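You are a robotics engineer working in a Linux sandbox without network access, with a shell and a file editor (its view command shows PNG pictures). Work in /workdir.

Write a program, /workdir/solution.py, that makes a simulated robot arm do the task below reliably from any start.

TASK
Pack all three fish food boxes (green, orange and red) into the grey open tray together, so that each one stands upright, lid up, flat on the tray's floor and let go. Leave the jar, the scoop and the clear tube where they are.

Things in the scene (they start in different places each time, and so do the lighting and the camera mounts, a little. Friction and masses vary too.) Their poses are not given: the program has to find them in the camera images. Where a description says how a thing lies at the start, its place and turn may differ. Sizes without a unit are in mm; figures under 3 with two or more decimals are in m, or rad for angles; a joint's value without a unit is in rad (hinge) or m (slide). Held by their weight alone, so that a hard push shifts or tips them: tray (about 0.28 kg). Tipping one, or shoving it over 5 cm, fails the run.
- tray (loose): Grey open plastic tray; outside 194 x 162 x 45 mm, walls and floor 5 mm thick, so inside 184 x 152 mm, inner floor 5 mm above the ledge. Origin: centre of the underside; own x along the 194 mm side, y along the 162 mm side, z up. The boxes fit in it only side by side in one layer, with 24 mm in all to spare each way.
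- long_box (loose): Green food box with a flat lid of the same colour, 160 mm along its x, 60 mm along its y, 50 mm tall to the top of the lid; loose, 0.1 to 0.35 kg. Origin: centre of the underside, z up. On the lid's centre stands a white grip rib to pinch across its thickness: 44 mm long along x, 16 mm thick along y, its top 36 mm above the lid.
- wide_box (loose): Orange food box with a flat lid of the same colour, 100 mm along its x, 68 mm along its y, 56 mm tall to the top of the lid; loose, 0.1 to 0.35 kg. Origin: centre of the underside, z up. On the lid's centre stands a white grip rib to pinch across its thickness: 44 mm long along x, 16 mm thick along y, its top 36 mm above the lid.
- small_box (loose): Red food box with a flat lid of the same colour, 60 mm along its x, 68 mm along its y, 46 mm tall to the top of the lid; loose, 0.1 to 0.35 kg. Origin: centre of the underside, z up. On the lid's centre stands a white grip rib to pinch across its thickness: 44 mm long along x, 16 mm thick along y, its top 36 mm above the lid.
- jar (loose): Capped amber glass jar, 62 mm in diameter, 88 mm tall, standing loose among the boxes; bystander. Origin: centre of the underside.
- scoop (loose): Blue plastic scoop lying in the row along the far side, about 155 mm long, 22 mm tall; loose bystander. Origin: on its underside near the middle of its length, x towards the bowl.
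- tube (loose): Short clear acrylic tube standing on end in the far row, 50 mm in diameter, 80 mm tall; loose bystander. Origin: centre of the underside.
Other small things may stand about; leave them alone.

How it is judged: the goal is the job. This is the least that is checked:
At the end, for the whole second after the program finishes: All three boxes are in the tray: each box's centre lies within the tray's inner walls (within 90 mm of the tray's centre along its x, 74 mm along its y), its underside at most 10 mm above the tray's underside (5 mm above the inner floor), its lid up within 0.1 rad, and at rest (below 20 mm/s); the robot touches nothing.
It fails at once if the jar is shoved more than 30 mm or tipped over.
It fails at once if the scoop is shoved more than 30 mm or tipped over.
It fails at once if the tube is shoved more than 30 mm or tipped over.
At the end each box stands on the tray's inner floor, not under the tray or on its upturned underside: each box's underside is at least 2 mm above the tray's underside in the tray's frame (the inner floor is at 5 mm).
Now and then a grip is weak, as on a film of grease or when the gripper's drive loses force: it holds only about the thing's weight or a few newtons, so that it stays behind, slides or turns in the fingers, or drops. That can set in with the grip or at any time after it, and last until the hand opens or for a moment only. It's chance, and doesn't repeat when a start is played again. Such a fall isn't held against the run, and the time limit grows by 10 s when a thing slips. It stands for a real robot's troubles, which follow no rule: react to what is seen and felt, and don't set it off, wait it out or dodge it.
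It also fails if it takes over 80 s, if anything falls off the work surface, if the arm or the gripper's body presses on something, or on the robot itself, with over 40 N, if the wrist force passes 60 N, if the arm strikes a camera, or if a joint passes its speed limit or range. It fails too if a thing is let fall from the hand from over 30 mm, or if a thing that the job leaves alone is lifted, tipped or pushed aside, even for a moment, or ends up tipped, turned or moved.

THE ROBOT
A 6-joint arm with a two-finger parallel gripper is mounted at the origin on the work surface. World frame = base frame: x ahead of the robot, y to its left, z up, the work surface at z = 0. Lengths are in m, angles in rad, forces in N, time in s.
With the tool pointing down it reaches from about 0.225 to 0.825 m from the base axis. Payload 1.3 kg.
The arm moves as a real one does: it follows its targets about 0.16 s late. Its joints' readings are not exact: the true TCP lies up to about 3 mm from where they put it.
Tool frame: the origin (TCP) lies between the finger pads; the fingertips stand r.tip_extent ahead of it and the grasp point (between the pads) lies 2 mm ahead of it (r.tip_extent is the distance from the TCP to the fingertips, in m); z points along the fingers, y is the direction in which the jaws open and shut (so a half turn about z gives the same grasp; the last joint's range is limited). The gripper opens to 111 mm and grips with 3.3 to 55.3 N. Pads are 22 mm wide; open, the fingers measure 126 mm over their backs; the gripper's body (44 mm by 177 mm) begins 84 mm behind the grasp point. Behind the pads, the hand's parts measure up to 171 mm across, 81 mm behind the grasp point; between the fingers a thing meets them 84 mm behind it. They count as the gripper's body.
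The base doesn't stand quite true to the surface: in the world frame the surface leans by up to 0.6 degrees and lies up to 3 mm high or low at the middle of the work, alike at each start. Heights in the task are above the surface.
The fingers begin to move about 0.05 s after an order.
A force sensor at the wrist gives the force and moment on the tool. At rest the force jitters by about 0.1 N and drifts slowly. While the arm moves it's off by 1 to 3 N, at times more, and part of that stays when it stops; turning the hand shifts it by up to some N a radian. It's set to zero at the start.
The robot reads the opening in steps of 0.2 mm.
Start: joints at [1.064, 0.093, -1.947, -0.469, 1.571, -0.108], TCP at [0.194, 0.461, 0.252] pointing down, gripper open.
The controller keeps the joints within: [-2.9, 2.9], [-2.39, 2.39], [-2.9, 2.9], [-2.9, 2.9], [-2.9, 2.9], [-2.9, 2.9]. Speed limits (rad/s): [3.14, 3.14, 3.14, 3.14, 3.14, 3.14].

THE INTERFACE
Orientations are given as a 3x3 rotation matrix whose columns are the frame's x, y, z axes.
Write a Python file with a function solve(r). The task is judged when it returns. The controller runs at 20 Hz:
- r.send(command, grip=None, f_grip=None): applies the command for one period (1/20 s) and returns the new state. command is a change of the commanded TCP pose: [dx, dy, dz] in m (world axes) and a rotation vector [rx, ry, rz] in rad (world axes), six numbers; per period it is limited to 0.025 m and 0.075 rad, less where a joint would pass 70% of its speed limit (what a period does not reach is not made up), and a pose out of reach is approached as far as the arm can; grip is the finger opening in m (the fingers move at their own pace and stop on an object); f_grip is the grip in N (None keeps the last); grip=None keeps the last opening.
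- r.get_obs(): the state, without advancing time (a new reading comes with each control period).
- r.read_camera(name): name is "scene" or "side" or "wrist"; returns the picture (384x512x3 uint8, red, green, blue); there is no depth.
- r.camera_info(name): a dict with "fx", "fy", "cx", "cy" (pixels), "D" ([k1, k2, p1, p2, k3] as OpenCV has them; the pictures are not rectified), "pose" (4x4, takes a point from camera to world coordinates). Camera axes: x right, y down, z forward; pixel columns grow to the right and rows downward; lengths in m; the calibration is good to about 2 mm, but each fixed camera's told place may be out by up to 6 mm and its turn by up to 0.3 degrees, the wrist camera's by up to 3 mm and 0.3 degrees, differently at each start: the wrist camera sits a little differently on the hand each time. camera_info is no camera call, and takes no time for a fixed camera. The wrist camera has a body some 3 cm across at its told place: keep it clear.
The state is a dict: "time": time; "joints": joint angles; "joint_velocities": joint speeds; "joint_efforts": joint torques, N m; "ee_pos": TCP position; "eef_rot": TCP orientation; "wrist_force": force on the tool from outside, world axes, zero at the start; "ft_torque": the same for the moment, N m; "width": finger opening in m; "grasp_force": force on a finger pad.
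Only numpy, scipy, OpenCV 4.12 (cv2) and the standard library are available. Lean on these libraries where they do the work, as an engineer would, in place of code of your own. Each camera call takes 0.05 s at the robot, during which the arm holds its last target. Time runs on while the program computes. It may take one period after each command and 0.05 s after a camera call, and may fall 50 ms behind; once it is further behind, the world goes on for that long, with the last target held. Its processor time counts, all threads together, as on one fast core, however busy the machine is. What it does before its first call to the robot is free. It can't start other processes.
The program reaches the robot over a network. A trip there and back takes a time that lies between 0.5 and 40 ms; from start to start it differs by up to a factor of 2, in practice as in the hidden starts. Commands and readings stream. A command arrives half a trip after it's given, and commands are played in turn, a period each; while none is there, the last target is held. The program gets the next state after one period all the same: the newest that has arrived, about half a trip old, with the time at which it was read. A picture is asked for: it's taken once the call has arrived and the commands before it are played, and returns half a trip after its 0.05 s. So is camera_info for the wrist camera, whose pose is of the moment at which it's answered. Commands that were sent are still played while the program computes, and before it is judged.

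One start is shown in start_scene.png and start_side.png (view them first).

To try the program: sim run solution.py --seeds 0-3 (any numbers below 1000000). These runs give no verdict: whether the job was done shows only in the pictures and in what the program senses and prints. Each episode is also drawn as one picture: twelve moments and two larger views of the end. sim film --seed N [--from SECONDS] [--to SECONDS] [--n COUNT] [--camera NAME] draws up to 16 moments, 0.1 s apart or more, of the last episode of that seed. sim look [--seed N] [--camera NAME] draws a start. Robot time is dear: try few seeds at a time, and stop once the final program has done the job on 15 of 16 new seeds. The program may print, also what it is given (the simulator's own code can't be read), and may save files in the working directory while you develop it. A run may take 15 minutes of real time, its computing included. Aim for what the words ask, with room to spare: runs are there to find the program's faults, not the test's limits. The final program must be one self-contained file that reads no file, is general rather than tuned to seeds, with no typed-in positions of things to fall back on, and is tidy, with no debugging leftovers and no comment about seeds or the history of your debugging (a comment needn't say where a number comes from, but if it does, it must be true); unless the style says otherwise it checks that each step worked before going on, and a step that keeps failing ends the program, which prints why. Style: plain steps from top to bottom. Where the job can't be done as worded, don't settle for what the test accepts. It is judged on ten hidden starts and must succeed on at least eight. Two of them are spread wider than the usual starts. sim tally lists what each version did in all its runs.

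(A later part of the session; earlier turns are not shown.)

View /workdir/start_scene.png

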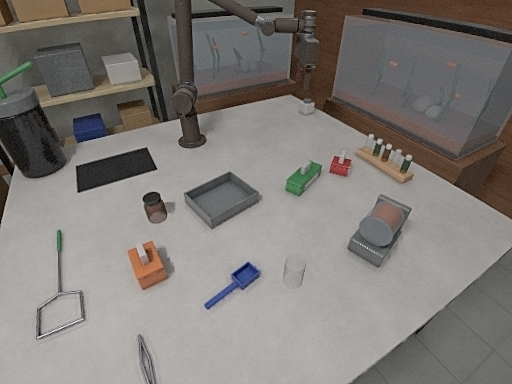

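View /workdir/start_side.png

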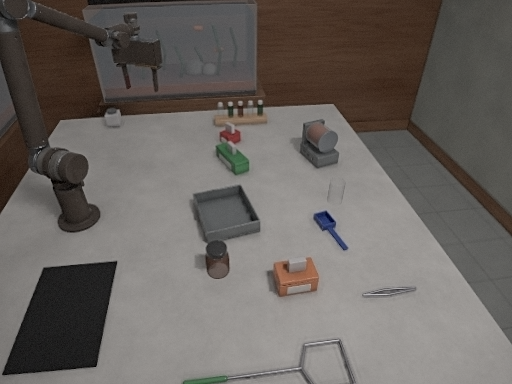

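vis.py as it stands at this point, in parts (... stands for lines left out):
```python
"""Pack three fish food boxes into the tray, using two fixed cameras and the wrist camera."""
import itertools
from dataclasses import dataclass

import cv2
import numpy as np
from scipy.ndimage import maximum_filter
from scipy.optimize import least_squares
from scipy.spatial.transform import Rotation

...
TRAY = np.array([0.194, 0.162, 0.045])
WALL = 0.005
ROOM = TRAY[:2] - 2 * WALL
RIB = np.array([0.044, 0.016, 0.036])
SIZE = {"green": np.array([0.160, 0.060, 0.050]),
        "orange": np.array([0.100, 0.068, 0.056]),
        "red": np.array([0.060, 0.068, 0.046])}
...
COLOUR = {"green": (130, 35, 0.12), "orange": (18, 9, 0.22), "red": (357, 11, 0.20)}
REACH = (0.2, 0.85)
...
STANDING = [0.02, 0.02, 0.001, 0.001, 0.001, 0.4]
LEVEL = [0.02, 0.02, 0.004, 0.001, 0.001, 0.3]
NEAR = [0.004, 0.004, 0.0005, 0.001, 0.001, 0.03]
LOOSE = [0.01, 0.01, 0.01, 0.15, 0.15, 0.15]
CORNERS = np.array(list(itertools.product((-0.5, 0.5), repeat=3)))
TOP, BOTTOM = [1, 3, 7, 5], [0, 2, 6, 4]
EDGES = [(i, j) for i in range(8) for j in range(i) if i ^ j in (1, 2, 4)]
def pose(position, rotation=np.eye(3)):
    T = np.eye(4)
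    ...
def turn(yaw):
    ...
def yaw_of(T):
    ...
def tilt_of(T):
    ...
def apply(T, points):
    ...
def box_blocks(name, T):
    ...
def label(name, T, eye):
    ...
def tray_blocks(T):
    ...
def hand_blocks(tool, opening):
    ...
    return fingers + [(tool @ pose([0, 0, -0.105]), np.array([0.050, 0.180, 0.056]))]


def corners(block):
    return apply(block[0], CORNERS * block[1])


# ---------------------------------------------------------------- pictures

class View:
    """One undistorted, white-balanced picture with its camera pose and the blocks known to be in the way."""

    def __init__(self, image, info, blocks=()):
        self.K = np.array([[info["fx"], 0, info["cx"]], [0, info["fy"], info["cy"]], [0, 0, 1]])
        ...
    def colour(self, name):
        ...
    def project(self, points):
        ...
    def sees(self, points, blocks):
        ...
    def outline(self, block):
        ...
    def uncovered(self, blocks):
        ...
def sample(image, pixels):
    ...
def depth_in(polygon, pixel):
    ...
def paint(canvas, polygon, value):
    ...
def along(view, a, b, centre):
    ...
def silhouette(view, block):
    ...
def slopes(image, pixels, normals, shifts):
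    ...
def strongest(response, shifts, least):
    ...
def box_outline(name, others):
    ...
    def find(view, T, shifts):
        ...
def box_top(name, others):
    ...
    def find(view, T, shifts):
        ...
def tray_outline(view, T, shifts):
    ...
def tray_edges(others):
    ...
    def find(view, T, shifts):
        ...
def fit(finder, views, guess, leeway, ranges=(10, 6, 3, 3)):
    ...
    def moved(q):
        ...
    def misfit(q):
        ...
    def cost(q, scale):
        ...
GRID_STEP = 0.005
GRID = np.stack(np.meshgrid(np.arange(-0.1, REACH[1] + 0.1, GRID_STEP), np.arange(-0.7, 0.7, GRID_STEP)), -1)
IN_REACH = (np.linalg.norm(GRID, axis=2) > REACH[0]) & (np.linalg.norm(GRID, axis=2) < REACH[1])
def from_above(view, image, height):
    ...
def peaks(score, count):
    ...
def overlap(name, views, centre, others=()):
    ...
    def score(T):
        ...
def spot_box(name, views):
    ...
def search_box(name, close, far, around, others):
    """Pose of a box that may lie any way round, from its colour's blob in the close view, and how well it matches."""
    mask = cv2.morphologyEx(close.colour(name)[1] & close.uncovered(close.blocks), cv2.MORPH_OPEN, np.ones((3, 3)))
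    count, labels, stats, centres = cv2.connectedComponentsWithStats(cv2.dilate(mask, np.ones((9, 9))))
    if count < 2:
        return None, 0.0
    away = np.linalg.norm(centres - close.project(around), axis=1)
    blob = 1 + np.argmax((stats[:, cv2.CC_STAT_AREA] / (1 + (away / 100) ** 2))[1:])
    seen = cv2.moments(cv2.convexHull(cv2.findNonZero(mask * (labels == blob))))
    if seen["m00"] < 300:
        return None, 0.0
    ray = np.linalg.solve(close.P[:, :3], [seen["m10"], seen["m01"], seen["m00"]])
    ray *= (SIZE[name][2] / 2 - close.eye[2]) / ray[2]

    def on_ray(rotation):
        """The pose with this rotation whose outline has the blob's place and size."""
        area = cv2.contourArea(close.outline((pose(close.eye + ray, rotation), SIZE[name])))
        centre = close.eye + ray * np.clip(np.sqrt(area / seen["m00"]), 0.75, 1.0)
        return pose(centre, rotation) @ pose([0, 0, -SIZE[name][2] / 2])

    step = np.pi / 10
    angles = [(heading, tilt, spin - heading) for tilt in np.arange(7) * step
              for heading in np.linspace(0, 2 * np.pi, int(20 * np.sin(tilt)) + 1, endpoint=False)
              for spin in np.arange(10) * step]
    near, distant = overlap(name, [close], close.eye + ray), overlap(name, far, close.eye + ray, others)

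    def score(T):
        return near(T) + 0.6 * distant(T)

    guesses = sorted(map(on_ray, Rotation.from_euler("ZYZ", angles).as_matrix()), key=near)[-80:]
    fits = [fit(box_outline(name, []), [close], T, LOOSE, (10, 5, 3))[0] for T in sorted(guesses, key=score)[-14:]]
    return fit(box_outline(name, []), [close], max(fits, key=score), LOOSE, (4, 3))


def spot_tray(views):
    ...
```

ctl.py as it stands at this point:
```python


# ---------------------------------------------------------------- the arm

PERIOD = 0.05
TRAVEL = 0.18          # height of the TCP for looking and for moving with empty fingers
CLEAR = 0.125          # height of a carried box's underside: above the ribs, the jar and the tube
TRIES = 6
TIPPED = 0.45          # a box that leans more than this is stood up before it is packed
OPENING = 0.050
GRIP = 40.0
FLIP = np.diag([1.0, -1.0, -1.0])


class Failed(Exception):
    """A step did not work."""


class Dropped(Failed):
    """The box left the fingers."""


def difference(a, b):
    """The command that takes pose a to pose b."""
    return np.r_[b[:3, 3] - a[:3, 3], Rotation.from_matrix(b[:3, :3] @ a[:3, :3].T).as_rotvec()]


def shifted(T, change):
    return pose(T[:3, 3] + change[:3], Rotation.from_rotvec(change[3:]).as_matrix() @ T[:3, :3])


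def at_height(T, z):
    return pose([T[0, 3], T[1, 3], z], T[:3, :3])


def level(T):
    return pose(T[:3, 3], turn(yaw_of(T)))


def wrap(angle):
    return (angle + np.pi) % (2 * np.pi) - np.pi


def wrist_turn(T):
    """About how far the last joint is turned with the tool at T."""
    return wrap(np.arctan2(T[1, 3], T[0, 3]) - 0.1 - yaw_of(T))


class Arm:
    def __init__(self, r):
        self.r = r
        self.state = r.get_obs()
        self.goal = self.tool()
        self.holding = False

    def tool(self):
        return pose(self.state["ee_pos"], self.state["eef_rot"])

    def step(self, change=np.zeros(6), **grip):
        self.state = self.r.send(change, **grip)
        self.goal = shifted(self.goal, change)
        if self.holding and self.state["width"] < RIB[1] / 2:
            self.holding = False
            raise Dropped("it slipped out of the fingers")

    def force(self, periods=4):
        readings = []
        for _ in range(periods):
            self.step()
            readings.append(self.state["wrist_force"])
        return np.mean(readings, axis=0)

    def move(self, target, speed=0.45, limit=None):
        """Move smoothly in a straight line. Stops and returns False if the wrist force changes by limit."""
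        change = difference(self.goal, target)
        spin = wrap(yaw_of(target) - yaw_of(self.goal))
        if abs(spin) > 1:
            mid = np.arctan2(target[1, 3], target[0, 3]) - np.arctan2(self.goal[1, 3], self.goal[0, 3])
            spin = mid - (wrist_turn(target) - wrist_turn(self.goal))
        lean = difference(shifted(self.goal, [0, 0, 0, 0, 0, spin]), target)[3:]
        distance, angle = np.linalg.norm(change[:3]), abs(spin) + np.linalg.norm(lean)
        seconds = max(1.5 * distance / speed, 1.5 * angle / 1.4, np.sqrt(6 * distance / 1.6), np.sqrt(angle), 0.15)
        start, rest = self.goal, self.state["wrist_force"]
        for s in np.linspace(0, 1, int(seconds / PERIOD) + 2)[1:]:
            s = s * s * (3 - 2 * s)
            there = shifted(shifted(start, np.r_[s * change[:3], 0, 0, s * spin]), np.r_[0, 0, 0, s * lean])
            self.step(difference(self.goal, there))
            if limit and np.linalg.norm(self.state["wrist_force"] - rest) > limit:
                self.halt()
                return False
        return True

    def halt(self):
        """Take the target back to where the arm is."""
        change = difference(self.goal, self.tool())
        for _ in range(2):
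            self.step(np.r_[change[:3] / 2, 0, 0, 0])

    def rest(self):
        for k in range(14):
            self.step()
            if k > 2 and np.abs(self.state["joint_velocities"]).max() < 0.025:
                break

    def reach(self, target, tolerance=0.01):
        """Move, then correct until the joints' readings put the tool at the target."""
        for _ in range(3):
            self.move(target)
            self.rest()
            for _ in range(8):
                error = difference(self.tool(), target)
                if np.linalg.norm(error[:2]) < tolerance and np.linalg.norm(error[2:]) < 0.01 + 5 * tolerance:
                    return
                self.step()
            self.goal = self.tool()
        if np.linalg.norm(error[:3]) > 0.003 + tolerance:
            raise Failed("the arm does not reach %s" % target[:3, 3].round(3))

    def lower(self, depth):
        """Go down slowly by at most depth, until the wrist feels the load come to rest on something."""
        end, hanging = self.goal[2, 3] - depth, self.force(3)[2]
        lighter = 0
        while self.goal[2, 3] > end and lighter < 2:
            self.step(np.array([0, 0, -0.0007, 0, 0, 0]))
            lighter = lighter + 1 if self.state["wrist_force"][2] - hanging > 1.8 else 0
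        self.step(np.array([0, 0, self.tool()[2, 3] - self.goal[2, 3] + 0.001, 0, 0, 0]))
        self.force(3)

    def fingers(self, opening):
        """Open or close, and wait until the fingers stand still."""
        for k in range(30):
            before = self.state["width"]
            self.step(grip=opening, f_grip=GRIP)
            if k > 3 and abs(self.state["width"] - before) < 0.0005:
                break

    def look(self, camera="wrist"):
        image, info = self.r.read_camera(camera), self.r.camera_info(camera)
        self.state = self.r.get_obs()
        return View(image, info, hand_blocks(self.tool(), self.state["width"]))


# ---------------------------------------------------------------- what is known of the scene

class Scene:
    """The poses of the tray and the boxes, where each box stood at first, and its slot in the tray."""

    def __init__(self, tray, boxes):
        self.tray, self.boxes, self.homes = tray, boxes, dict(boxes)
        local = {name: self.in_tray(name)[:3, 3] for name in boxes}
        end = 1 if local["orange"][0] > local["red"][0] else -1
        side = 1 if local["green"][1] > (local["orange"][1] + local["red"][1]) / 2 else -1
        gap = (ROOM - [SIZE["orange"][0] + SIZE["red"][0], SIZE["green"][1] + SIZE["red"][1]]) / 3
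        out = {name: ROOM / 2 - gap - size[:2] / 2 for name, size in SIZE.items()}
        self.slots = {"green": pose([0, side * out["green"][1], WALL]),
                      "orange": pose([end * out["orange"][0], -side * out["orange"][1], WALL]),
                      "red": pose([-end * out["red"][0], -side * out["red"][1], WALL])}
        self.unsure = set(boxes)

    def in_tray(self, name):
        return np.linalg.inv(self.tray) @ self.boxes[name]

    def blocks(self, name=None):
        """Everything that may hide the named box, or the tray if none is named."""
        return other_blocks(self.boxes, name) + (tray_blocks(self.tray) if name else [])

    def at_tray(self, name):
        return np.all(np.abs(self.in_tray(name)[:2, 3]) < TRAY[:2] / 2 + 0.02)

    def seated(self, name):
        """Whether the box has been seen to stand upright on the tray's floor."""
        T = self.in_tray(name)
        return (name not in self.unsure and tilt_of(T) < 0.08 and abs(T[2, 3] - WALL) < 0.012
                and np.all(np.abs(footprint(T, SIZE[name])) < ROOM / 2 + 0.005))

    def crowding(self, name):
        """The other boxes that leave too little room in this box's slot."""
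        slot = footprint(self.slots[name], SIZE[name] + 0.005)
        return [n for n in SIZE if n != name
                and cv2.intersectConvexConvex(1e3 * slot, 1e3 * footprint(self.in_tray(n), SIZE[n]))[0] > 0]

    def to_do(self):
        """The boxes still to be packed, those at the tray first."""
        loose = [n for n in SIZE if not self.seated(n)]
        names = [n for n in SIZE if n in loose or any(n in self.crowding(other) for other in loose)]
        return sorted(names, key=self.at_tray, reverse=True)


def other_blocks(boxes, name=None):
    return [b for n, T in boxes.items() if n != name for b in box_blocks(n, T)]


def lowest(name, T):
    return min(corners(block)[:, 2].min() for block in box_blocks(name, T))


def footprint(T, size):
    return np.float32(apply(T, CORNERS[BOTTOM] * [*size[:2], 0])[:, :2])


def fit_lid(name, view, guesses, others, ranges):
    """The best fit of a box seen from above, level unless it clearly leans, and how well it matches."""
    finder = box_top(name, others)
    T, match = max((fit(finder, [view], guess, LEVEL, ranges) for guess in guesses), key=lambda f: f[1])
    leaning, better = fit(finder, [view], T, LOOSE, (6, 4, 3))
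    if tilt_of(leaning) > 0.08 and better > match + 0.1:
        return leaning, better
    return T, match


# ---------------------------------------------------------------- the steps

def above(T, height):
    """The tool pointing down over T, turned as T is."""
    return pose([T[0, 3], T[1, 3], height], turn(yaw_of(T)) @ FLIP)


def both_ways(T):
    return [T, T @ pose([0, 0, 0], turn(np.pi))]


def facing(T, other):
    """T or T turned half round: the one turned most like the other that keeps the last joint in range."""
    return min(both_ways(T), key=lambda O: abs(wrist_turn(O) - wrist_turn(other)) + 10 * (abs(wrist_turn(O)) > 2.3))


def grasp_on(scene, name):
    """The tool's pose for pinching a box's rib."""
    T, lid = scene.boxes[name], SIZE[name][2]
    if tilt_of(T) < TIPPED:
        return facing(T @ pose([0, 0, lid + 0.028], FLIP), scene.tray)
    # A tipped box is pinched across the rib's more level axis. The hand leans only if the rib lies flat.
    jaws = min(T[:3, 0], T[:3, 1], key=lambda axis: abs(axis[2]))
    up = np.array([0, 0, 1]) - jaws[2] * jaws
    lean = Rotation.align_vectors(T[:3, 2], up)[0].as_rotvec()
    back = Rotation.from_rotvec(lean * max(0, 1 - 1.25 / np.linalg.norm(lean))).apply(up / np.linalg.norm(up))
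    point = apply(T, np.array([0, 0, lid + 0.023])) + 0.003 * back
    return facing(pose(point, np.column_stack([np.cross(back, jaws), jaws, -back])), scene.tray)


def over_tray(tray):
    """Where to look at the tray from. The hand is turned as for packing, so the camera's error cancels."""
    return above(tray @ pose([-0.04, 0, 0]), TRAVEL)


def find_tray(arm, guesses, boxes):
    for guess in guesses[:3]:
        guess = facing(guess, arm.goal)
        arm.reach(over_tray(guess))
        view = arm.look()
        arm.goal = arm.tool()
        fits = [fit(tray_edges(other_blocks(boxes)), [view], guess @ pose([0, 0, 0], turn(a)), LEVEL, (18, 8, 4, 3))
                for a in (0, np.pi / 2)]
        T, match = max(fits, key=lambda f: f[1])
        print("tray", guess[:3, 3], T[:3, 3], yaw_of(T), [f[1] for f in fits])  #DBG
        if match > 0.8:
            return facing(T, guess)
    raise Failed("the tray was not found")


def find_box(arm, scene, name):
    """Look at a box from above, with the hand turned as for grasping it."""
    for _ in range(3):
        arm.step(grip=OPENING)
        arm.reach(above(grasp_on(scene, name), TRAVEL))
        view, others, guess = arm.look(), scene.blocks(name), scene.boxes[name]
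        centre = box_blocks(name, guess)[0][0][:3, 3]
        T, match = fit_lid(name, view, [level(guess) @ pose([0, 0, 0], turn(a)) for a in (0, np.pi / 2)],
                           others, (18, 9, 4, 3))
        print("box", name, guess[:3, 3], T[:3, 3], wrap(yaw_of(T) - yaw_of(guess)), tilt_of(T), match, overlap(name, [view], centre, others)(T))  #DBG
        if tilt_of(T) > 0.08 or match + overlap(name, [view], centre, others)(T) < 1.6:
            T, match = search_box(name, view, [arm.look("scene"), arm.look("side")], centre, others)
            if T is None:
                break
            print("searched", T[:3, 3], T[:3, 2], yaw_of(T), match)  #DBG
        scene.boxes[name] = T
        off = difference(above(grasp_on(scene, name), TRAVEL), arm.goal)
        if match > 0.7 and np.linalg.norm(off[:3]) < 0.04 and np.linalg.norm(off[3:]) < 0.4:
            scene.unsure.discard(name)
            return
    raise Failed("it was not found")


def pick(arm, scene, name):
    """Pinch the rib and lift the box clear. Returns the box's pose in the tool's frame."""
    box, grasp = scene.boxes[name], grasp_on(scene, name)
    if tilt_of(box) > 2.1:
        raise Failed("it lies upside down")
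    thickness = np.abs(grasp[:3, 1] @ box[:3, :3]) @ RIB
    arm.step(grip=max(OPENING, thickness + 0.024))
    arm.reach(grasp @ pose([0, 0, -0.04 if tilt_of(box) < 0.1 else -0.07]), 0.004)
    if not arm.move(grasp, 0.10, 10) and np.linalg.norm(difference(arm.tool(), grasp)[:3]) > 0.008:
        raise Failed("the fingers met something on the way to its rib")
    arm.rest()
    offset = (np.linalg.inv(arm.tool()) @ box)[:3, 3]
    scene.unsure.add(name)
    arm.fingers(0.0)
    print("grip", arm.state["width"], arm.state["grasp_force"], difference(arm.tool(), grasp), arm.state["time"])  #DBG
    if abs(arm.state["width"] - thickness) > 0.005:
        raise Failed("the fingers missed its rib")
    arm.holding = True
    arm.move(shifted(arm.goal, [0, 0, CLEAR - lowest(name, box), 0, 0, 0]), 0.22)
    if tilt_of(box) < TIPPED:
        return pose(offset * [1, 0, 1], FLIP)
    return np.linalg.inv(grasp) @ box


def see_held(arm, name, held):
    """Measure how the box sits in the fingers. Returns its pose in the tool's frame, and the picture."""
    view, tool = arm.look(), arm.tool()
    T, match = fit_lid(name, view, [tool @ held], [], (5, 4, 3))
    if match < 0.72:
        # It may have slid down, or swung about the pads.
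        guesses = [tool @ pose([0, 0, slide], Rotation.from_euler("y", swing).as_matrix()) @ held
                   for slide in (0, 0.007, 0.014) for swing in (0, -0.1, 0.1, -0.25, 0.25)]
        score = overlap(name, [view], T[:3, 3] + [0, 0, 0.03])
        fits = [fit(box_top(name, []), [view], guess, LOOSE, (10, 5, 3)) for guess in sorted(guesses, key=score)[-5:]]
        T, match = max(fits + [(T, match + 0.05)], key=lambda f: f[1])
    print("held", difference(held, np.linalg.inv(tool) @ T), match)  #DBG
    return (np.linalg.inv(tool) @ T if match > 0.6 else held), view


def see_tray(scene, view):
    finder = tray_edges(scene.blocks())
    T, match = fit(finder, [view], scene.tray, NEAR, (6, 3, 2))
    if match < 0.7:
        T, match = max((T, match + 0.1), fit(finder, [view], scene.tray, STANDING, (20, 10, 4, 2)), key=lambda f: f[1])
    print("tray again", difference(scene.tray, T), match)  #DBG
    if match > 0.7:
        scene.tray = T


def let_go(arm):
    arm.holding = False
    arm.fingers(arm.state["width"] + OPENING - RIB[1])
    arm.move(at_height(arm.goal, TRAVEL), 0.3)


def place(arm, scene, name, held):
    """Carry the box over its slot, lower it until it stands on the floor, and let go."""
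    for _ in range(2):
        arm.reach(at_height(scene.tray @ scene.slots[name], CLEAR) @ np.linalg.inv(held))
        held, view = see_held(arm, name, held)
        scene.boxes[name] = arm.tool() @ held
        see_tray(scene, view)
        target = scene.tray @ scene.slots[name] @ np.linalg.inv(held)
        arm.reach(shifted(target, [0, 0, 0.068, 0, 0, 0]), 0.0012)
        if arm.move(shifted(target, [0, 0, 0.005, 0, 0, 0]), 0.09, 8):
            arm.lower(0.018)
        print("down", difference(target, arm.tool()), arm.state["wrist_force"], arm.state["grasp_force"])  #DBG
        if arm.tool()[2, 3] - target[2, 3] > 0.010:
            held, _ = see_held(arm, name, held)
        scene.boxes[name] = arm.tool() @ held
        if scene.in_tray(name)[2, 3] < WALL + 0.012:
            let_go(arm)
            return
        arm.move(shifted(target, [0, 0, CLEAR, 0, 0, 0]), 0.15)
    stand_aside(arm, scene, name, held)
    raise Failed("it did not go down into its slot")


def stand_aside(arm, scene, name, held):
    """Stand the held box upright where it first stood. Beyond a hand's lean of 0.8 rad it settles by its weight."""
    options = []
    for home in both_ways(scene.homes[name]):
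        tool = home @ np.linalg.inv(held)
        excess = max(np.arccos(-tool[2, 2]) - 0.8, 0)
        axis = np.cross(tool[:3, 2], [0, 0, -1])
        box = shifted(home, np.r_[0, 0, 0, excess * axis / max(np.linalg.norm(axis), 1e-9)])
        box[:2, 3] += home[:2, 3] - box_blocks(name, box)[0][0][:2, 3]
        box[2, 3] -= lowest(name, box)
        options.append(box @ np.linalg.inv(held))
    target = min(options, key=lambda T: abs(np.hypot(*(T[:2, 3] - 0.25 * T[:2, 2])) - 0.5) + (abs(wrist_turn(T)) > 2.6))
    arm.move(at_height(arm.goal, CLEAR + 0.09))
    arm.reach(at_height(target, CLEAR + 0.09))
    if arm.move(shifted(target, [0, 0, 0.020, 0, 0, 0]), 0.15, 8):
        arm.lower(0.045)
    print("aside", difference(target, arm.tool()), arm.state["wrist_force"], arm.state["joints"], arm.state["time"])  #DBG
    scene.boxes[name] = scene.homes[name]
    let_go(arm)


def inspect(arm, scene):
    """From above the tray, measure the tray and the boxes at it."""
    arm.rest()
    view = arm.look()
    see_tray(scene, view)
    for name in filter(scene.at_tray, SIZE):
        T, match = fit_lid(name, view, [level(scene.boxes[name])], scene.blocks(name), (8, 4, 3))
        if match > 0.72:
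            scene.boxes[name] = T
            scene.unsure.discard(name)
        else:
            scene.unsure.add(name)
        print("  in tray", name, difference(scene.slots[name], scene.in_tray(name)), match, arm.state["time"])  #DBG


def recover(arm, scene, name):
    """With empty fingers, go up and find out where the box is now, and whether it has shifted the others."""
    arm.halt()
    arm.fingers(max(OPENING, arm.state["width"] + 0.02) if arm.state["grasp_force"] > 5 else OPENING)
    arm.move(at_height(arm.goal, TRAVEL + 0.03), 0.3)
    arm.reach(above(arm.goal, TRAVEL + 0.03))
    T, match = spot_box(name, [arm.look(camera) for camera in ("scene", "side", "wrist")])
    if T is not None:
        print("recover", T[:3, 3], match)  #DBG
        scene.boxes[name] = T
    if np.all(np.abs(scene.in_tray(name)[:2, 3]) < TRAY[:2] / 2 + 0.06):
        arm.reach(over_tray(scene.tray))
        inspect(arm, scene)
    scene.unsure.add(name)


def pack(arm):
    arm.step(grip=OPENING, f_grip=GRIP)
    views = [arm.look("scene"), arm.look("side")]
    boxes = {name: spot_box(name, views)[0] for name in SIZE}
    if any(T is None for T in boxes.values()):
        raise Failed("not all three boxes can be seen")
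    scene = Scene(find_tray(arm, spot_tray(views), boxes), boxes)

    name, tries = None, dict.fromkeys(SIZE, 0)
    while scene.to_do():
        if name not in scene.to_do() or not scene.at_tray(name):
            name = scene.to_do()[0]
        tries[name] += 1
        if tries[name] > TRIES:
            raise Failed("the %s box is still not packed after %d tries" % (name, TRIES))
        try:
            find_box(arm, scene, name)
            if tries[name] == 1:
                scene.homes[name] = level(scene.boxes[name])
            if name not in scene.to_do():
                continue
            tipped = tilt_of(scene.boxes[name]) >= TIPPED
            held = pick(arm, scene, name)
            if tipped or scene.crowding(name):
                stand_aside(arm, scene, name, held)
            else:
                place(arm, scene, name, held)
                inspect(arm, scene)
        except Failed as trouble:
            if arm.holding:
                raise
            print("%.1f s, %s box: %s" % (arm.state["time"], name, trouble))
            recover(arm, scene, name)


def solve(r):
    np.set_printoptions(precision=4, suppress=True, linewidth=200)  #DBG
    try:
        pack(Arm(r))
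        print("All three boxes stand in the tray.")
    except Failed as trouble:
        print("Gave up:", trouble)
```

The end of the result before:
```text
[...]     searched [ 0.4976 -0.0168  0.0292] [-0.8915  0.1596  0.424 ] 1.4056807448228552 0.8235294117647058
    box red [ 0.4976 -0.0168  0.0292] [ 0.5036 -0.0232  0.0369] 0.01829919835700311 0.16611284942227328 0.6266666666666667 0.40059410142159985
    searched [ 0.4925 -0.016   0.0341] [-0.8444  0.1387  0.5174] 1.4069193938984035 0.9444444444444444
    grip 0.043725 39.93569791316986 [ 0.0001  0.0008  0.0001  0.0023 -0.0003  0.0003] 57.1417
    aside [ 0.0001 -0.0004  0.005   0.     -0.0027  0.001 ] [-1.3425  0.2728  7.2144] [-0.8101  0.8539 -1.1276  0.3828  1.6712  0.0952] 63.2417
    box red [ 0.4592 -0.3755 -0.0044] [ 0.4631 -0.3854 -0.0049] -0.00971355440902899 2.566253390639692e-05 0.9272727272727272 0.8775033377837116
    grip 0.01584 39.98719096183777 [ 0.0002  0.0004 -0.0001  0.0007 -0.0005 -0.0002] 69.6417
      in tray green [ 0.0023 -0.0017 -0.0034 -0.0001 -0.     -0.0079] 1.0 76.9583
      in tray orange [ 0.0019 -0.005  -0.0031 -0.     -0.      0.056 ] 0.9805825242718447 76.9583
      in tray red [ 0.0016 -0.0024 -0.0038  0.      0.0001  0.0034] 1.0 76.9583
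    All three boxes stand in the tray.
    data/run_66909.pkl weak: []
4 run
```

```bash
cd /workdir; python3 - <<'E'
s=open('vis.py').read()
s=s.replace('''    return fit(box_outline(name, []), [close], max(fits, key=score), LOOSE, (4, 3))''','''    T, match = fit(box_outline(name, []), [close], max(fits, key=score), LOOSE, (4, 3))
    # One view tells the distance poorly, but the box cannot reach below the surface.
    T[:3, 3] += ray / ray[2] * max(0.002 - lowest(name, T), 0)
    return T, match''')
s=s.replace('''# ---------------------------------------------------------------- pictures''','''def lowest(name, T):
    return min(corners(block)[:, 2].min() for block in box_blocks(name, T))


# ---------------------------------------------------------------- pictures''')
s=s.replace("from dataclasses import dataclass\n","")
open('vis.py','w').write(s)
s=open('ctl.py').read()
a=s.index('def lowest(');b=s.index('def footprint(');s=s[:a]+s[b:]
s=s.replace('''    arm.reach(grasp @ pose([0, 0, -0.04 if tilt_of(box) < 0.1 else -0.07]), 0.004)
    if not arm.move(grasp, 0.10, 10) and''','''    distance, speed = (0.04, 0.10) if tilt_of(box) < 0.1 else (0.07, 0.06)
    arm.reach(grasp @ pose([0, 0, -distance]), 0.004)
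    if not arm.move(grasp, speed, 8) and''')
s=s.replace('''    scene.boxes[name] = scene.homes[name]
''','''    if arm.tool()[2, 3] - target[2, 3] > 0.028:
        raise Failed("the %s box cannot be stood where it first stood" % name)
    scene.boxes[name] = scene.homes[name]
''')
open('ctl.py','w').write(s)
E
cat vis.py ctl.py | grep -v '#DBG' > solution.py; cat solution.py; awk 'length>120' solution.py
```

```text
"""Pack three fish food boxes into the tray, using two fixed cameras and the wrist camera."""
import itertools

import cv2
import numpy as np
from scipy.ndimage import maximum_filter
from scipy.optimize import least_squares
from scipy.spatial.transform import Rotation

cv2.setNumThreads(1)

# ---------------------------------------------------------------- the things

TRAY = np.array([0.194, 0.162, 0.045])
WALL = 0.005
ROOM = TRAY[:2] - 2 * WALL
RIB = np.array([0.044, 0.016, 0.036])
SIZE = {"green": np.array([0.160, 0.060, 0.050]),
        "orange": np.array([0.100, 0.068, 0.056]),
        "red": np.array([0.060, 0.068, 0.046])}
# Hue in degrees, how far it may stray, and the least saturation.
COLOUR = {"green": (130, 35, 0.12), "orange": (18, 9, 0.22), "red": (357, 11, 0.20)}
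REACH = (0.2, 0.85)

# How far a guessed pose may be out: x, y, z in m and the turns about them in rad.
STANDING = [0.02, 0.02, 0.001, 0.001, 0.001, 0.4]
LEVEL = [0.02, 0.02, 0.004, 0.001, 0.001, 0.3]
NEAR = [0.004, 0.004, 0.0005, 0.001, 0.001, 0.03]
LOOSE = [0.01, 0.01, 0.01, 0.15, 0.15, 0.15]

CORNERS = np.array(list(itertools.product((-0.5, 0.5), repeat=3)))
TOP, BOTTOM = [1, 3, 7, 5], [0, 2, 6, 4]
EDGES = [(i, j) for i in range(8) for j in range(i) if i ^ j in (1, 2, 4)]


def pose(position, rotation=np.eye(3)):
    T = np.eye(4)
    T[:3, :3], T[:3, 3] = rotation, position
    return T


def turn(yaw):
    return Rotation.from_euler("z", yaw).as_matrix()


def yaw_of(T):
    return np.arctan2(T[1, 0], T[0, 0])


def tilt_of(T):
    return np.arccos(np.clip(T[2, 2], -1, 1))


def apply(T, points):
    return points @ T[:3, :3].T + T[:3, 3]


def box_blocks(name, T):
    """A box as two blocks, body and rib. A block is (pose of its centre, size)."""
    height = SIZE[name][2]
    return [(T @ pose([0, 0, height / 2]), SIZE[name]), (T @ pose([0, 0, height + RIB[2] / 2]), RIB)]


def label(name, T, eye):
    """Corners of the white label on the side of the box that faces the eye, or None."""
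    length, width, height = SIZE[name]
    side = (eye - T[:3, 3]) @ T[:3, 1]
    if abs(side) < width / 2:
        return None
    x, y, low, high = 0.3 * length, np.sign(side) * width / 2, 0.16 * height, 0.62 * height
    return apply(T, np.array([[-x, y, low], [x, y, low], [x, y, high], [-x, y, high]]))


def tray_blocks(T):
    x, y, z = TRAY
    return ([(T @ pose([s * (x - WALL) / 2, 0, z / 2]), np.array([WALL, y, z])) for s in (-1, 1)]
            + [(T @ pose([0, s * (y - WALL) / 2, z / 2]), np.array([x, WALL, z])) for s in (-1, 1)])


def hand_blocks(tool, opening):
    """Fingers and gripper body, a little oversize."""
    fingers = [(tool @ pose([0, s * (opening / 2 + 0.004), -0.035]), np.array([0.026, 0.016, 0.102]))
               for s in (-1, 1)]
    return fingers + [(tool @ pose([0, 0, -0.105]), np.array([0.050, 0.180, 0.056]))]


def corners(block):
    return apply(block[0], CORNERS * block[1])


def lowest(name, T):
    return min(corners(block)[:, 2].min() for block in box_blocks(name, T))


# ---------------------------------------------------------------- pictures

class View:
    """One undistorted, white-balanced picture with its camera pose and the blocks known to be in the way."""

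    def __init__(self, image, info, blocks=()):
        self.K = np.array([[info["fx"], 0, info["cx"]], [0, info["fy"], info["cy"]], [0, 0, 1]])
        self.eye = np.array(info["pose"])[:3, 3]
        self.P = self.K @ np.linalg.inv(info["pose"])[:3]
        self.blocks = list(blocks)
        image = cv2.undistort(image, self.K, np.array(info["D"])).astype(np.float32)
        some = image[::4, ::4].reshape(-1, 3)
        neutral = some[(np.ptp(some, axis=1) < 0.2 * some.max(1)) & (some.max(1) > 70)].mean(0)
        image = cv2.GaussianBlur(image * (neutral.mean() / neutral), (0, 0), 0.7)
        self.hue, self.saturation, value = cv2.split(cv2.cvtColor(image, cv2.COLOR_RGB2HSV))
        self.chroma = self.saturation * value
        self.grey = np.log(cv2.cvtColor(image, cv2.COLOR_RGB2GRAY) + 10)
        self.white = value - self.chroma
        self.colours = {}

    def colour(self, name):
        """(strength of a box's colour, mask of it) per pixel."""
        if name not in self.colours:
            middle, half, least = COLOUR[name]
            off = np.abs((self.hue - middle + 180) % 360 - 180)
            self.colours[name] = (self.chroma * np.maximum(np.cos(np.radians(off)), 0),
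                                  np.uint8((off < half) & (self.saturation > least) & (self.chroma > 85 * least)))
        return self.colours[name]

    def project(self, points):
        q = points @ self.P[:, :3].T + self.P[:, 3]
        return q[..., :2] / np.maximum(q[..., 2:], 1e-3)

    def sees(self, points, blocks):
        """Which points lie in the picture with no block between them and the camera."""
        pixels = self.project(points)
        seen = np.all((pixels > 5) & (pixels < np.array(self.grey.shape[::-1]) - 6), axis=1)
        for T, size in self.blocks + list(blocks):
            start = (self.eye - T[:3, 3]) @ T[:3, :3]
            ray = (points - self.eye) @ T[:3, :3] + 1e-12
            a, b = (-size / 2 - start) / ray, (size / 2 - start) / ray
            enter, leave = np.minimum(a, b).max(1), np.maximum(a, b).min(1)
            seen &= (enter > leave) | (enter > 0.995) | (leave < 0)
        return seen

    def outline(self, block):
        return cv2.convexHull(self.project(corners(block)).astype(np.float32))[:, 0]

    def uncovered(self, blocks):
        free = np.ones(self.grey.shape, np.uint8)
        for block in blocks:
            paint(free, self.outline(block), 0)
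        return free


def sample(image, pixels):
    return cv2.remap(image, pixels.astype(np.float32), None, cv2.INTER_LINEAR)


def depth_in(polygon, pixel):
    return cv2.pointPolygonTest(np.float32(polygon), tuple(pixel), True)


def paint(canvas, polygon, value):
    cv2.fillConvexPoly(canvas, np.int32(np.clip(polygon, -2e4, 2e4) * 16), value, shift=4)


# ---------------------------------------------------------------- fitting models to edges

def along(view, a, b, centre):
    """Points spaced along the edge a-b, with the edge's normal in the picture, pointing away from centre."""
    pa, pb, pc = view.project(np.array([a, b, centre]))
    length = np.linalg.norm(pb - pa)
    count = int(np.clip(length / 5, 2, 24))
    normal = np.array([pb[1] - pa[1], pa[0] - pb[0]]) / max(length, 1e-6)
    normal *= np.sign(normal @ (pa - pc))
    return a + (b - a) * (np.arange(count)[:, None] + 1) / (count + 1), np.tile(normal, (count, 1))


def silhouette(view, block):
    """Points and outward normals along the edges of a block where a seen face meets a hidden one."""
    T, size = block
    eye = (view.eye - T[:3, 3]) @ T[:3, :3]
    facing = eye * np.sign(CORNERS) > size / 2
    c = corners(block)
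    parts = [along(view, c[i], c[j], T[:3, 3]) for i, j in EDGES
             if facing[i, CORNERS[i] == CORNERS[j]].sum() == 1]
    return [np.vstack(p) for p in zip(*parts)] if parts else [np.zeros((0, 3)), np.zeros((0, 2))]


def slopes(image, pixels, normals, shifts):
    """The image's rise along each normal, at the given shifts from each pixel."""
    at = pixels[:, None] + shifts[..., None] * normals[:, None]
    side = 1.5 * normals[:, None, ::-1] * [1, -1]
    step = normals[:, None]
    return sum(sample(image, at + s * side + step) - sample(image, at + s * side - step) for s in (-1, 0, 1)) / 3


def strongest(response, shifts, least):
    """Where each row of the response peaks, and whether that is a true peak."""
    k = (response * (1 - 0.4 * (shifts / shifts[-1]) ** 2)).argmax(1)
    found = (k > 0) & (k < len(shifts) - 1)
    k = np.clip(k, 1, len(shifts) - 2)
    before, peak, after = (response[np.arange(len(k)), k + d] for d in (-1, 0, 1))
    fine = np.clip(0.5 * (after - before) / np.maximum(2 * peak - before - after, 1e-6), -1, 1)
    return shifts[k] + fine * (shifts[1] - shifts[0]), found & (peak > least)


def box_outline(name, others):
    """Edge finder for a box from any side: its colour ends at the body's outline, the rib and the label."""
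    def find(view, T, shifts):
        body, rib = box_blocks(name, T)
        points, normals = silhouette(view, body)
        keep = view.sees(points, others + [(rib[0], RIB + 0.003)])
        points, normals = points[keep], normals[keep]
        if (view.eye - T[:3, 3]) @ T[:3, 2] > SIZE[name][2]:
            p, n = silhouette(view, rib)
            lid = view.outline(body)
            keep = view.sees(p, others) & np.array([depth_in(lid, q) > 3 for q in view.project(p)], bool)
            points, normals = np.vstack([points, p[keep]]), np.vstack([normals, -n[keep]])
        ring = label(name, T, view.eye)
        if ring is not None and min(cv2.minAreaRect(np.float32(view.project(ring)))[1]) > 8:
            for k in range(4):
                p, n = along(view, ring[k], ring[(k + 1) % 4], ring.mean(0))
                keep = view.sees(p, others)
                points, normals = np.vstack([points, p[keep]]), np.vstack([normals, -n[keep]])
        if len(points) == 0:
            return None
        response = -slopes(view.colour(name)[0], view.project(points), normals, shifts[None])
        return (points, normals) + strongest(response, shifts, 5)
    return find


def box_top(name, others):
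    """Edge finder for a box from above: the lid has the strongest colour and the rib's top is the whitest."""
    def find(view, T, shifts):
        body, rib = box_blocks(name, T)
        colour, whole = view.colour(name)[0], view.outline(body)
        lid, crest = (view.project(corners(block)[TOP]) for block in (body, rib))
        parts = []
        for ring, image, hiding, usable in (
                (corners(body)[TOP], colour, [(rib[0], RIB + 0.004)], lambda q: True),
                (corners(body)[BOTTOM], colour, [body, rib], lambda q: depth_in(lid, q) < -8),
                (corners(rib)[TOP], view.white, [], lambda q: depth_in(whole, q) > 3),
                (corners(rib)[BOTTOM], -colour, [rib], lambda q: depth_in(crest, q) < -8)):
            for k in range(4):
                p, n = along(view, ring[k], ring[(k + 1) % 4], ring.mean(0))
                keep = np.array([usable(q) for q in view.project(p)])
                if keep.any():
                    keep &= view.sees(p, others + hiding)
                if keep.any():
                    response = -slopes(image, view.project(p[keep]), n[keep], shifts[None])
                    parts.append((p[keep], n[keep]) + strongest(response, shifts, 4))
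        return [np.concatenate(p) for p in zip(*parts)] if parts else None
    return find


def tray_outline(view, T, shifts):
    """Edge finder for the tray from afar: it is darker than the surface."""
    points, normals = silhouette(view, (T @ pose([0, 0, TRAY[2] / 2]), TRAY))
    response = slopes(view.grey, view.project(points), normals, shifts[None])
    return (points, normals) + strongest(response, shifts, 0.08)


def tray_edges(others):
    """Edge finder for the tray: the rim is lighter than the inner wall, and darker than the lit surface."""
    def find(view, T, shifts):
        x, y = (TRAY[:2] - WALL) / 2
        ring = apply(T, np.array([[x, y, TRAY[2]], [-x, y, TRAY[2]], [-x, -y, TRAY[2]], [x, -y, TRAY[2]]]))
        parts = []
        for k, outward in enumerate((T[:3, 1], -T[:3, 0], -T[:3, 1], T[:3, 0])):
            p, n = along(view, ring[k], ring[(k + 1) % 4], ring.mean(0))
            half = ((view.project(p + outward * WALL / 2) - view.project(p)) * n).sum(1)
            keep = view.sees(p + outward * WALL, others) & view.sees(p - outward * WALL, others)
            parts.append((p[keep], n[keep], half[keep, None]))
        points, normals, half = (np.vstack(p) for p in zip(*parts))
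        if len(points) == 0:
            return None
        pixels = view.project(points)
        inner = slopes(view.grey, pixels, normals, shifts - half)
        outer = slopes(view.grey, pixels, normals, shifts + half)
        rim = sample(view.grey, pixels[:, None] + shifts[:, None] * normals[:, None])
        too_light = np.maximum(rim - np.percentile(view.grey[::8, ::8], 80) + 0.25, 0)
        response = inner + np.where(outer > 0, 0.4, -1) * outer - 2 * too_light
        return (points, normals) + strongest(response, shifts, 0.03)
    return find


def fit(finder, views, guess, leeway, ranges=(10, 6, 3, 3)):
    """Refine a pose so that the model's edges lie on the pictures' edges.

    leeway is how far the guess may be out; ranges says how many pixels away each round seeks the edges.
    Returns the pose and the share of the model's visible edge points that lie on an edge.
    """
    def moved(q):
        return pose(guess[:3, 3] + q[:3] * leeway[:3],
                    Rotation.from_rotvec(q[3:] * leeway[3:]).as_matrix() @ guess[:3, :3])

    def misfit(q):
        T = moved(q)
        return np.concatenate([((v.project(apply(T, p)) - goal) * n).sum(1) for v, p, n, goal in matches])

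    def cost(q, scale):
        return np.r_[scale * np.arctan(misfit(q) / scale), q]

    leeway, q = np.array(leeway), np.zeros(6)
    for reach in ranges:
        T, matches, total = moved(q), [], 0
        for view in views:
            edges = finder(view, T, np.arange(-reach, reach + 0.1, 0.5))
            if edges is not None:
                total += len(edges[0])
                p, n, shift = (a[edges[3]] for a in edges[:3])
                matches.append((view, apply(np.linalg.inv(T), p), n, view.project(p) + shift[:, None] * n))
        if sum(len(m[1]) for m in matches) < 12:
            return guess, 0.0
        q = least_squares(cost, q, args=(reach / 3,), max_nfev=6, ftol=1e-3).x
    return moved(q), np.sum(np.abs(misfit(q)) < 1.2) / total


# ---------------------------------------------------------------- finding things

GRID_STEP = 0.005
GRID = np.stack(np.meshgrid(np.arange(-0.1, REACH[1] + 0.1, GRID_STEP), np.arange(-0.7, 0.7, GRID_STEP)), -1)
IN_REACH = (np.linalg.norm(GRID, axis=2) > REACH[0]) & (np.linalg.norm(GRID, axis=2) < REACH[1])


def from_above(view, image, height):
    """Resample a picture on the level grid at the given height."""
    return sample(image, view.project(np.dstack([GRID, np.full(GRID.shape[:2], height)])))


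def peaks(score, count):
    rows, cols = np.nonzero((score == maximum_filter(score, 13)) & IN_REACH & (score > 0))
    best = np.argsort(-score[rows, cols])[:count]
    return list(zip(rows[best], cols[best]))


def overlap(name, views, centre, others=()):
    """A function that tells how well a box's pose matches the pixels of its colour around centre (0 to 1)."""
    patches = []
    for view in views:
        mask = view.colour(name)[1]
        free = view.uncovered(view.blocks) & (mask | view.uncovered(others))
        window = view.outline((pose(centre), np.full(3, SIZE[name].max() + 0.03)))
        x0, y0 = np.clip(window.min(0), 0, mask.shape[::-1]).astype(int)
        x1, y1 = np.clip(window.max(0), 0, mask.shape[::-1]).astype(int)
< truncated lines 342-545 >
...hen correct until the joints' readings put the tool at the target."""
        for _ in range(3):
            self.move(target)
            self.rest()
            for _ in range(8):
                error = difference(self.tool(), target)
                if np.linalg.norm(error[:2]) < tolerance and np.linalg.norm(error[2:]) < 0.01 + 5 * tolerance:
                    return
                self.step()
            self.goal = self.tool()
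        if np.linalg.norm(error[:3]) > 0.003 + tolerance:
            raise Failed("the arm does not reach %s" % target[:3, 3].round(3))

    def lower(self, depth):
        """Go down slowly by at most depth, until the wrist feels the load come to rest on something."""
        end, hanging = self.goal[2, 3] - depth, self.force(3)[2]
        lighter = 0
        while self.goal[2, 3] > end and lighter < 2:
            self.step(np.array([0, 0, -0.0007, 0, 0, 0]))
            lighter = lighter + 1 if self.state["wrist_force"][2] - hanging > 1.8 else 0
        self.step(np.array([0, 0, self.tool()[2, 3] - self.goal[2, 3] + 0.001, 0, 0, 0]))
        self.force(3)

    def fingers(self, opening):
        """Open or close, and wait until the fingers stand still."""
        for k in range(30):
            before = self.state["width"]
            self.step(grip=opening, f_grip=GRIP)
            if k > 3 and abs(self.state["width"] - before) < 0.0005:
                break

    def look(self, camera="wrist"):
        image, info = self.r.read_camera(camera), self.r.camera_info(camera)
        self.state = self.r.get_obs()
        return View(image, info, hand_blocks(self.tool(), self.state["width"]))


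# ---------------------------------------------------------------- what is known of the scene

class Scene:
    """The poses of the tray and the boxes, where each box stood at first, and its slot in the tray."""

    def __init__(self, tray, boxes):
        self.tray, self.boxes, self.homes = tray, boxes, dict(boxes)
        local = {name: self.in_tray(name)[:3, 3] for name in boxes}
        end = 1 if local["orange"][0] > local["red"][0] else -1
        side = 1 if local["green"][1] > (local["orange"][1] + local["red"][1]) / 2 else -1
        gap = (ROOM - [SIZE["orange"][0] + SIZE["red"][0], SIZE["green"][1] + SIZE["red"][1]]) / 3
        out = {name: ROOM / 2 - gap - size[:2] / 2 for name, size in SIZE.items()}
        self.slots = {"green": pose([0, side * out["green"][1], WALL]),
                      "orange": pose([end * out["orange"][0], -side * out["orange"][1], WALL]),
                      "red": pose([-end * out["red"][0], -side * out["red"][1], WALL])}
        self.unsure = set(boxes)

    def in_tray(self, name):
        return np.linalg.inv(self.tray) @ self.boxes[name]

    def blocks(self, name=None):
        """Everything that may hide the named box, or the tray if none is named."""
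        return other_blocks(self.boxes, name) + (tray_blocks(self.tray) if name else [])

    def at_tray(self, name):
        return np.all(np.abs(self.in_tray(name)[:2, 3]) < TRAY[:2] / 2 + 0.02)

    def seated(self, name):
        """Whether the box has been seen to stand upright on the tray's floor."""
        T = self.in_tray(name)
        return (name not in self.unsure and tilt_of(T) < 0.08 and abs(T[2, 3] - WALL) < 0.012
                and np.all(np.abs(footprint(T, SIZE[name])) < ROOM / 2 + 0.005))

    def crowding(self, name):
        """The other boxes that leave too little room in this box's slot."""
        slot = footprint(self.slots[name], SIZE[name] + 0.005)
        return [n for n in SIZE if n != name
                and cv2.intersectConvexConvex(1e3 * slot, 1e3 * footprint(self.in_tray(n), SIZE[n]))[0] > 0]

    def to_do(self):
        """The boxes still to be packed, those at the tray first."""
        loose = [n for n in SIZE if not self.seated(n)]
        names = [n for n in SIZE if n in loose or any(n in self.crowding(other) for other in loose)]
        return sorted(names, key=self.at_tray, reverse=True)


def other_blocks(boxes, name=None):
    return [b for n, T in boxes.items() if n != name for b in box_blocks(n, T)]


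def footprint(T, size):
    return np.float32(apply(T, CORNERS[BOTTOM] * [*size[:2], 0])[:, :2])


def fit_lid(name, view, guesses, others, ranges):
    """The best fit of a box seen from above, level unless it clearly leans, and how well it matches."""
    finder = box_top(name, others)
    T, match = max((fit(finder, [view], guess, LEVEL, ranges) for guess in guesses), key=lambda f: f[1])
    leaning, better = fit(finder, [view], T, LOOSE, (6, 4, 3))
    if tilt_of(leaning) > 0.08 and better > match + 0.1:
        return leaning, better
    return T, match


# ---------------------------------------------------------------- the steps

def above(T, height):
    """The tool pointing down over T, turned as T is."""
    return pose([T[0, 3], T[1, 3], height], turn(yaw_of(T)) @ FLIP)


def both_ways(T):
    return [T, T @ pose([0, 0, 0], turn(np.pi))]


def facing(T, other):
    """T or T turned half round: the one turned most like the other that keeps the last joint in range."""
    return min(both_ways(T), key=lambda O: abs(wrist_turn(O) - wrist_turn(other)) + 10 * (abs(wrist_turn(O)) > 2.3))


def grasp_on(scene, name):
    """The tool's pose for pinching a box's rib."""
    T, lid = scene.boxes[name], SIZE[name][2]
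    if tilt_of(T) < TIPPED:
        return facing(T @ pose([0, 0, lid + 0.028], FLIP), scene.tray)
    # A tipped box is pinched across the rib's more level axis. The hand leans only if the rib lies flat.
    jaws = min(T[:3, 0], T[:3, 1], key=lambda axis: abs(axis[2]))
    up = np.array([0, 0, 1]) - jaws[2] * jaws
    lean = Rotation.align_vectors(T[:3, 2], up)[0].as_rotvec()
    back = Rotation.from_rotvec(lean * max(0, 1 - 1.25 / np.linalg.norm(lean))).apply(up / np.linalg.norm(up))
    point = apply(T, np.array([0, 0, lid + 0.023])) + 0.003 * back
    return facing(pose(point, np.column_stack([np.cross(back, jaws), jaws, -back])), scene.tray)


def over_tray(tray):
    """Where to look at the tray from. The hand is turned as for packing, so the camera's error cancels."""
    return above(tray @ pose([-0.04, 0, 0]), TRAVEL)


def find_tray(arm, guesses, boxes):
    for guess in guesses[:3]:
        guess = facing(guess, arm.goal)
        arm.reach(over_tray(guess))
        view = arm.look()
        arm.goal = arm.tool()
        fits = [fit(tray_edges(other_blocks(boxes)), [view], guess @ pose([0, 0, 0], turn(a)), LEVEL, (18, 8, 4, 3))
                for a in (0, np.pi / 2)]
        T, match = max(fits, key=lambda f: f[1])
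        if match > 0.8:
            return facing(T, guess)
    raise Failed("the tray was not found")


def find_box(arm, scene, name):
    """Look at a box from above, with the hand turned as for grasping it."""
    for _ in range(3):
        arm.step(grip=OPENING)
        arm.reach(above(grasp_on(scene, name), TRAVEL))
        view, others, guess = arm.look(), scene.blocks(name), scene.boxes[name]
        centre = box_blocks(name, guess)[0][0][:3, 3]
        T, match = fit_lid(name, view, [level(guess) @ pose([0, 0, 0], turn(a)) for a in (0, np.pi / 2)],
                           others, (18, 9, 4, 3))
        if tilt_of(T) > 0.08 or match + overlap(name, [view], centre, others)(T) < 1.6:
            T, match = search_box(name, view, [arm.look("scene"), arm.look("side")], centre, others)
            if T is None:
                break
        scene.boxes[name] = T
        off = difference(above(grasp_on(scene, name), TRAVEL), arm.goal)
        if match > 0.7 and np.linalg.norm(off[:3]) < 0.04 and np.linalg.norm(off[3:]) < 0.4:
            scene.unsure.discard(name)
            return
    raise Failed("it was not found")


def pick(arm, scene, name):
    """Pinch the rib and lift the box clear. Returns the box's pose in the tool's frame."""
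    box, grasp = scene.boxes[name], grasp_on(scene, name)
    if tilt_of(box) > 2.1:
        raise Failed("it lies upside down")
    thickness = np.abs(grasp[:3, 1] @ box[:3, :3]) @ RIB
    arm.step(grip=max(OPENING, thickness + 0.024))
    distance, speed = (0.04, 0.10) if tilt_of(box) < 0.1 else (0.07, 0.06)
    arm.reach(grasp @ pose([0, 0, -distance]), 0.004)
    if not arm.move(grasp, speed, 8) and np.linalg.norm(difference(arm.tool(), grasp)[:3]) > 0.008:
        raise Failed("the fingers met something on the way to its rib")
    arm.rest()
    offset = (np.linalg.inv(arm.tool()) @ box)[:3, 3]
    scene.unsure.add(name)
    arm.fingers(0.0)
    if abs(arm.state["width"] - thickness) > 0.005:
        raise Failed("the fingers missed its rib")
    arm.holding = True
    arm.move(shifted(arm.goal, [0, 0, CLEAR - lowest(name, box), 0, 0, 0]), 0.22)
    if tilt_of(box) < TIPPED:
        return pose(offset * [1, 0, 1], FLIP)
    return np.linalg.inv(grasp) @ box


def see_held(arm, name, held):
    """Measure how the box sits in the fingers. Returns its pose in the tool's frame, and the picture."""
    view, tool = arm.look(), arm.tool()
    T, match = fit_lid(name, view, [tool @ held], [], (5, 4, 3))
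    if match < 0.72:
        # It may have slid down, or swung about the pads.
        guesses = [tool @ pose([0, 0, slide], Rotation.from_euler("y", swing).as_matrix()) @ held
                   for slide in (0, 0.007, 0.014) for swing in (0, -0.1, 0.1, -0.25, 0.25)]
        score = overlap(name, [view], T[:3, 3] + [0, 0, 0.03])
        fits = [fit(box_top(name, []), [view], guess, LOOSE, (10, 5, 3)) for guess in sorted(guesses, key=score)[-5:]]
        T, match = max(fits + [(T, match + 0.05)], key=lambda f: f[1])
    return (np.linalg.inv(tool) @ T if match > 0.6 else held), view


def see_tray(scene, view):
    finder = tray_edges(scene.blocks())
    T, match = fit(finder, [view], scene.tray, NEAR, (6, 3, 2))
    if match < 0.7:
        T, match = max((T, match + 0.1), fit(finder, [view], scene.tray, STANDING, (20, 10, 4, 2)), key=lambda f: f[1])
    if match > 0.7:
        scene.tray = T


def let_go(arm):
    arm.holding = False
    arm.fingers(arm.state["width"] + OPENING - RIB[1])
    arm.move(at_height(arm.goal, TRAVEL), 0.3)


def place(arm, scene, name, held):
    """Carry the box over its slot, lower it until it stands on the floor, and let go."""
    for _ in range(2):
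        arm.reach(at_height(scene.tray @ scene.slots[name], CLEAR) @ np.linalg.inv(held))
        held, view = see_held(arm, name, held)
        scene.boxes[name] = arm.tool() @ held
        see_tray(scene, view)
        target = scene.tray @ scene.slots[name] @ np.linalg.inv(held)
        arm.reach(shifted(target, [0, 0, 0.068, 0, 0, 0]), 0.0012)
        if arm.move(shifted(target, [0, 0, 0.005, 0, 0, 0]), 0.09, 8):
            arm.lower(0.018)
        if arm.tool()[2, 3] - target[2, 3] > 0.010:
            held, _ = see_held(arm, name, held)
        scene.boxes[name] = arm.tool() @ held
        if scene.in_tray(name)[2, 3] < WALL + 0.012:
            let_go(arm)
            return
        arm.move(shifted(target, [0, 0, CLEAR, 0, 0, 0]), 0.15)
    stand_aside(arm, scene, name, held)
    raise Failed("it did not go down into its slot")


def stand_aside(arm, scene, name, held):
    """Stand the held box upright where it first stood. Beyond a hand's lean of 0.8 rad it settles by its weight."""
    options = []
    for home in both_ways(scene.homes[name]):
        tool = home @ np.linalg.inv(held)
        excess = max(np.arccos(-tool[2, 2]) - 0.8, 0)
        axis = np.cross(tool[:3, 2], [0, 0, -1])
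        box = shifted(home, np.r_[0, 0, 0, excess * axis / max(np.linalg.norm(axis), 1e-9)])
        box[:2, 3] += home[:2, 3] - box_blocks(name, box)[0][0][:2, 3]
        box[2, 3] -= lowest(name, box)
        options.append(box @ np.linalg.inv(held))
    target = min(options, key=lambda T: abs(np.hypot(*(T[:2, 3] - 0.25 * T[:2, 2])) - 0.5) + (abs(wrist_turn(T)) > 2.6))
    arm.move(at_height(arm.goal, CLEAR + 0.09))
    arm.reach(at_height(target, CLEAR + 0.09))
    if arm.move(shifted(target, [0, 0, 0.020, 0, 0, 0]), 0.15, 8):
        arm.lower(0.045)
    if arm.tool()[2, 3] - target[2, 3] > 0.028:
        raise Failed("the %s box cannot be stood where it first stood" % name)
    scene.boxes[name] = scene.homes[name]
    let_go(arm)


def inspect(arm, scene):
    """From above the tray, measure the tray and the boxes at it."""
    arm.rest()
    view = arm.look()
    see_tray(scene, view)
    for name in filter(scene.at_tray, SIZE):
        T, match = fit_lid(name, view, [level(scene.boxes[name])], scene.blocks(name), (8, 4, 3))
        if match > 0.72:
            scene.boxes[name] = T
            scene.unsure.discard(name)
        else:
            scene.unsure.add(name)


def recover(arm, scene, name):
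    """With empty fingers, go up and find out where the box is now, and whether it has shifted the others."""
    arm.halt()
    arm.fingers(max(OPENING, arm.state["width"] + 0.02) if arm.state["grasp_force"] > 5 else OPENING)
    arm.move(at_height(arm.goal, TRAVEL + 0.03), 0.3)
    arm.reach(above(arm.goal, TRAVEL + 0.03))
    T, match = spot_box(name, [arm.look(camera) for camera in ("scene", "side", "wrist")])
    if T is not None:
        scene.boxes[name] = T
    if np.all(np.abs(scene.in_tray(name)[:2, 3]) < TRAY[:2] / 2 + 0.06):
        arm.reach(over_tray(scene.tray))
        inspect(arm, scene)
    scene.unsure.add(name)


def pack(arm):
    arm.step(grip=OPENING, f_grip=GRIP)
    views = [arm.look("scene"), arm.look("side")]
    boxes = {name: spot_box(name, views)[0] for name in SIZE}
    if any(T is None for T in boxes.values()):
        raise Failed("not all three boxes can be seen")
    scene = Scene(find_tray(arm, spot_tray(views), boxes), boxes)

    name, tries = None, dict.fromkeys(SIZE, 0)
    while scene.to_do():
        if name not in scene.to_do() or not scene.at_tray(name):
            name = scene.to_do()[0]
        tries[name] += 1
        if tries[name] > TRIES:
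            raise Failed("the %s box is still not packed after %d tries" % (name, TRIES))
        try:
            find_box(arm, scene, name)
            if tries[name] == 1:
                scene.homes[name] = level(scene.boxes[name])
            if name not in scene.to_do():
                continue
            tipped = tilt_of(scene.boxes[name]) >= TIPPED
            held = pick(arm, scene, name)
            if tipped or scene.crowding(name):
                stand_aside(arm, scene, name, held)
            else:
                place(arm, scene, name, held)
                inspect(arm, scene)
        except Failed as trouble:
            if arm.holding:
                raise
            print("%.1f s, %s box: %s" % (arm.state["time"], name, trouble))
            recover(arm, scene, name)


def solve(r):
    try:
        pack(Arm(r))
        print("All three boxes stand in the tray.")
    except Failed as trouble:
        print("Gave up:", trouble)
```

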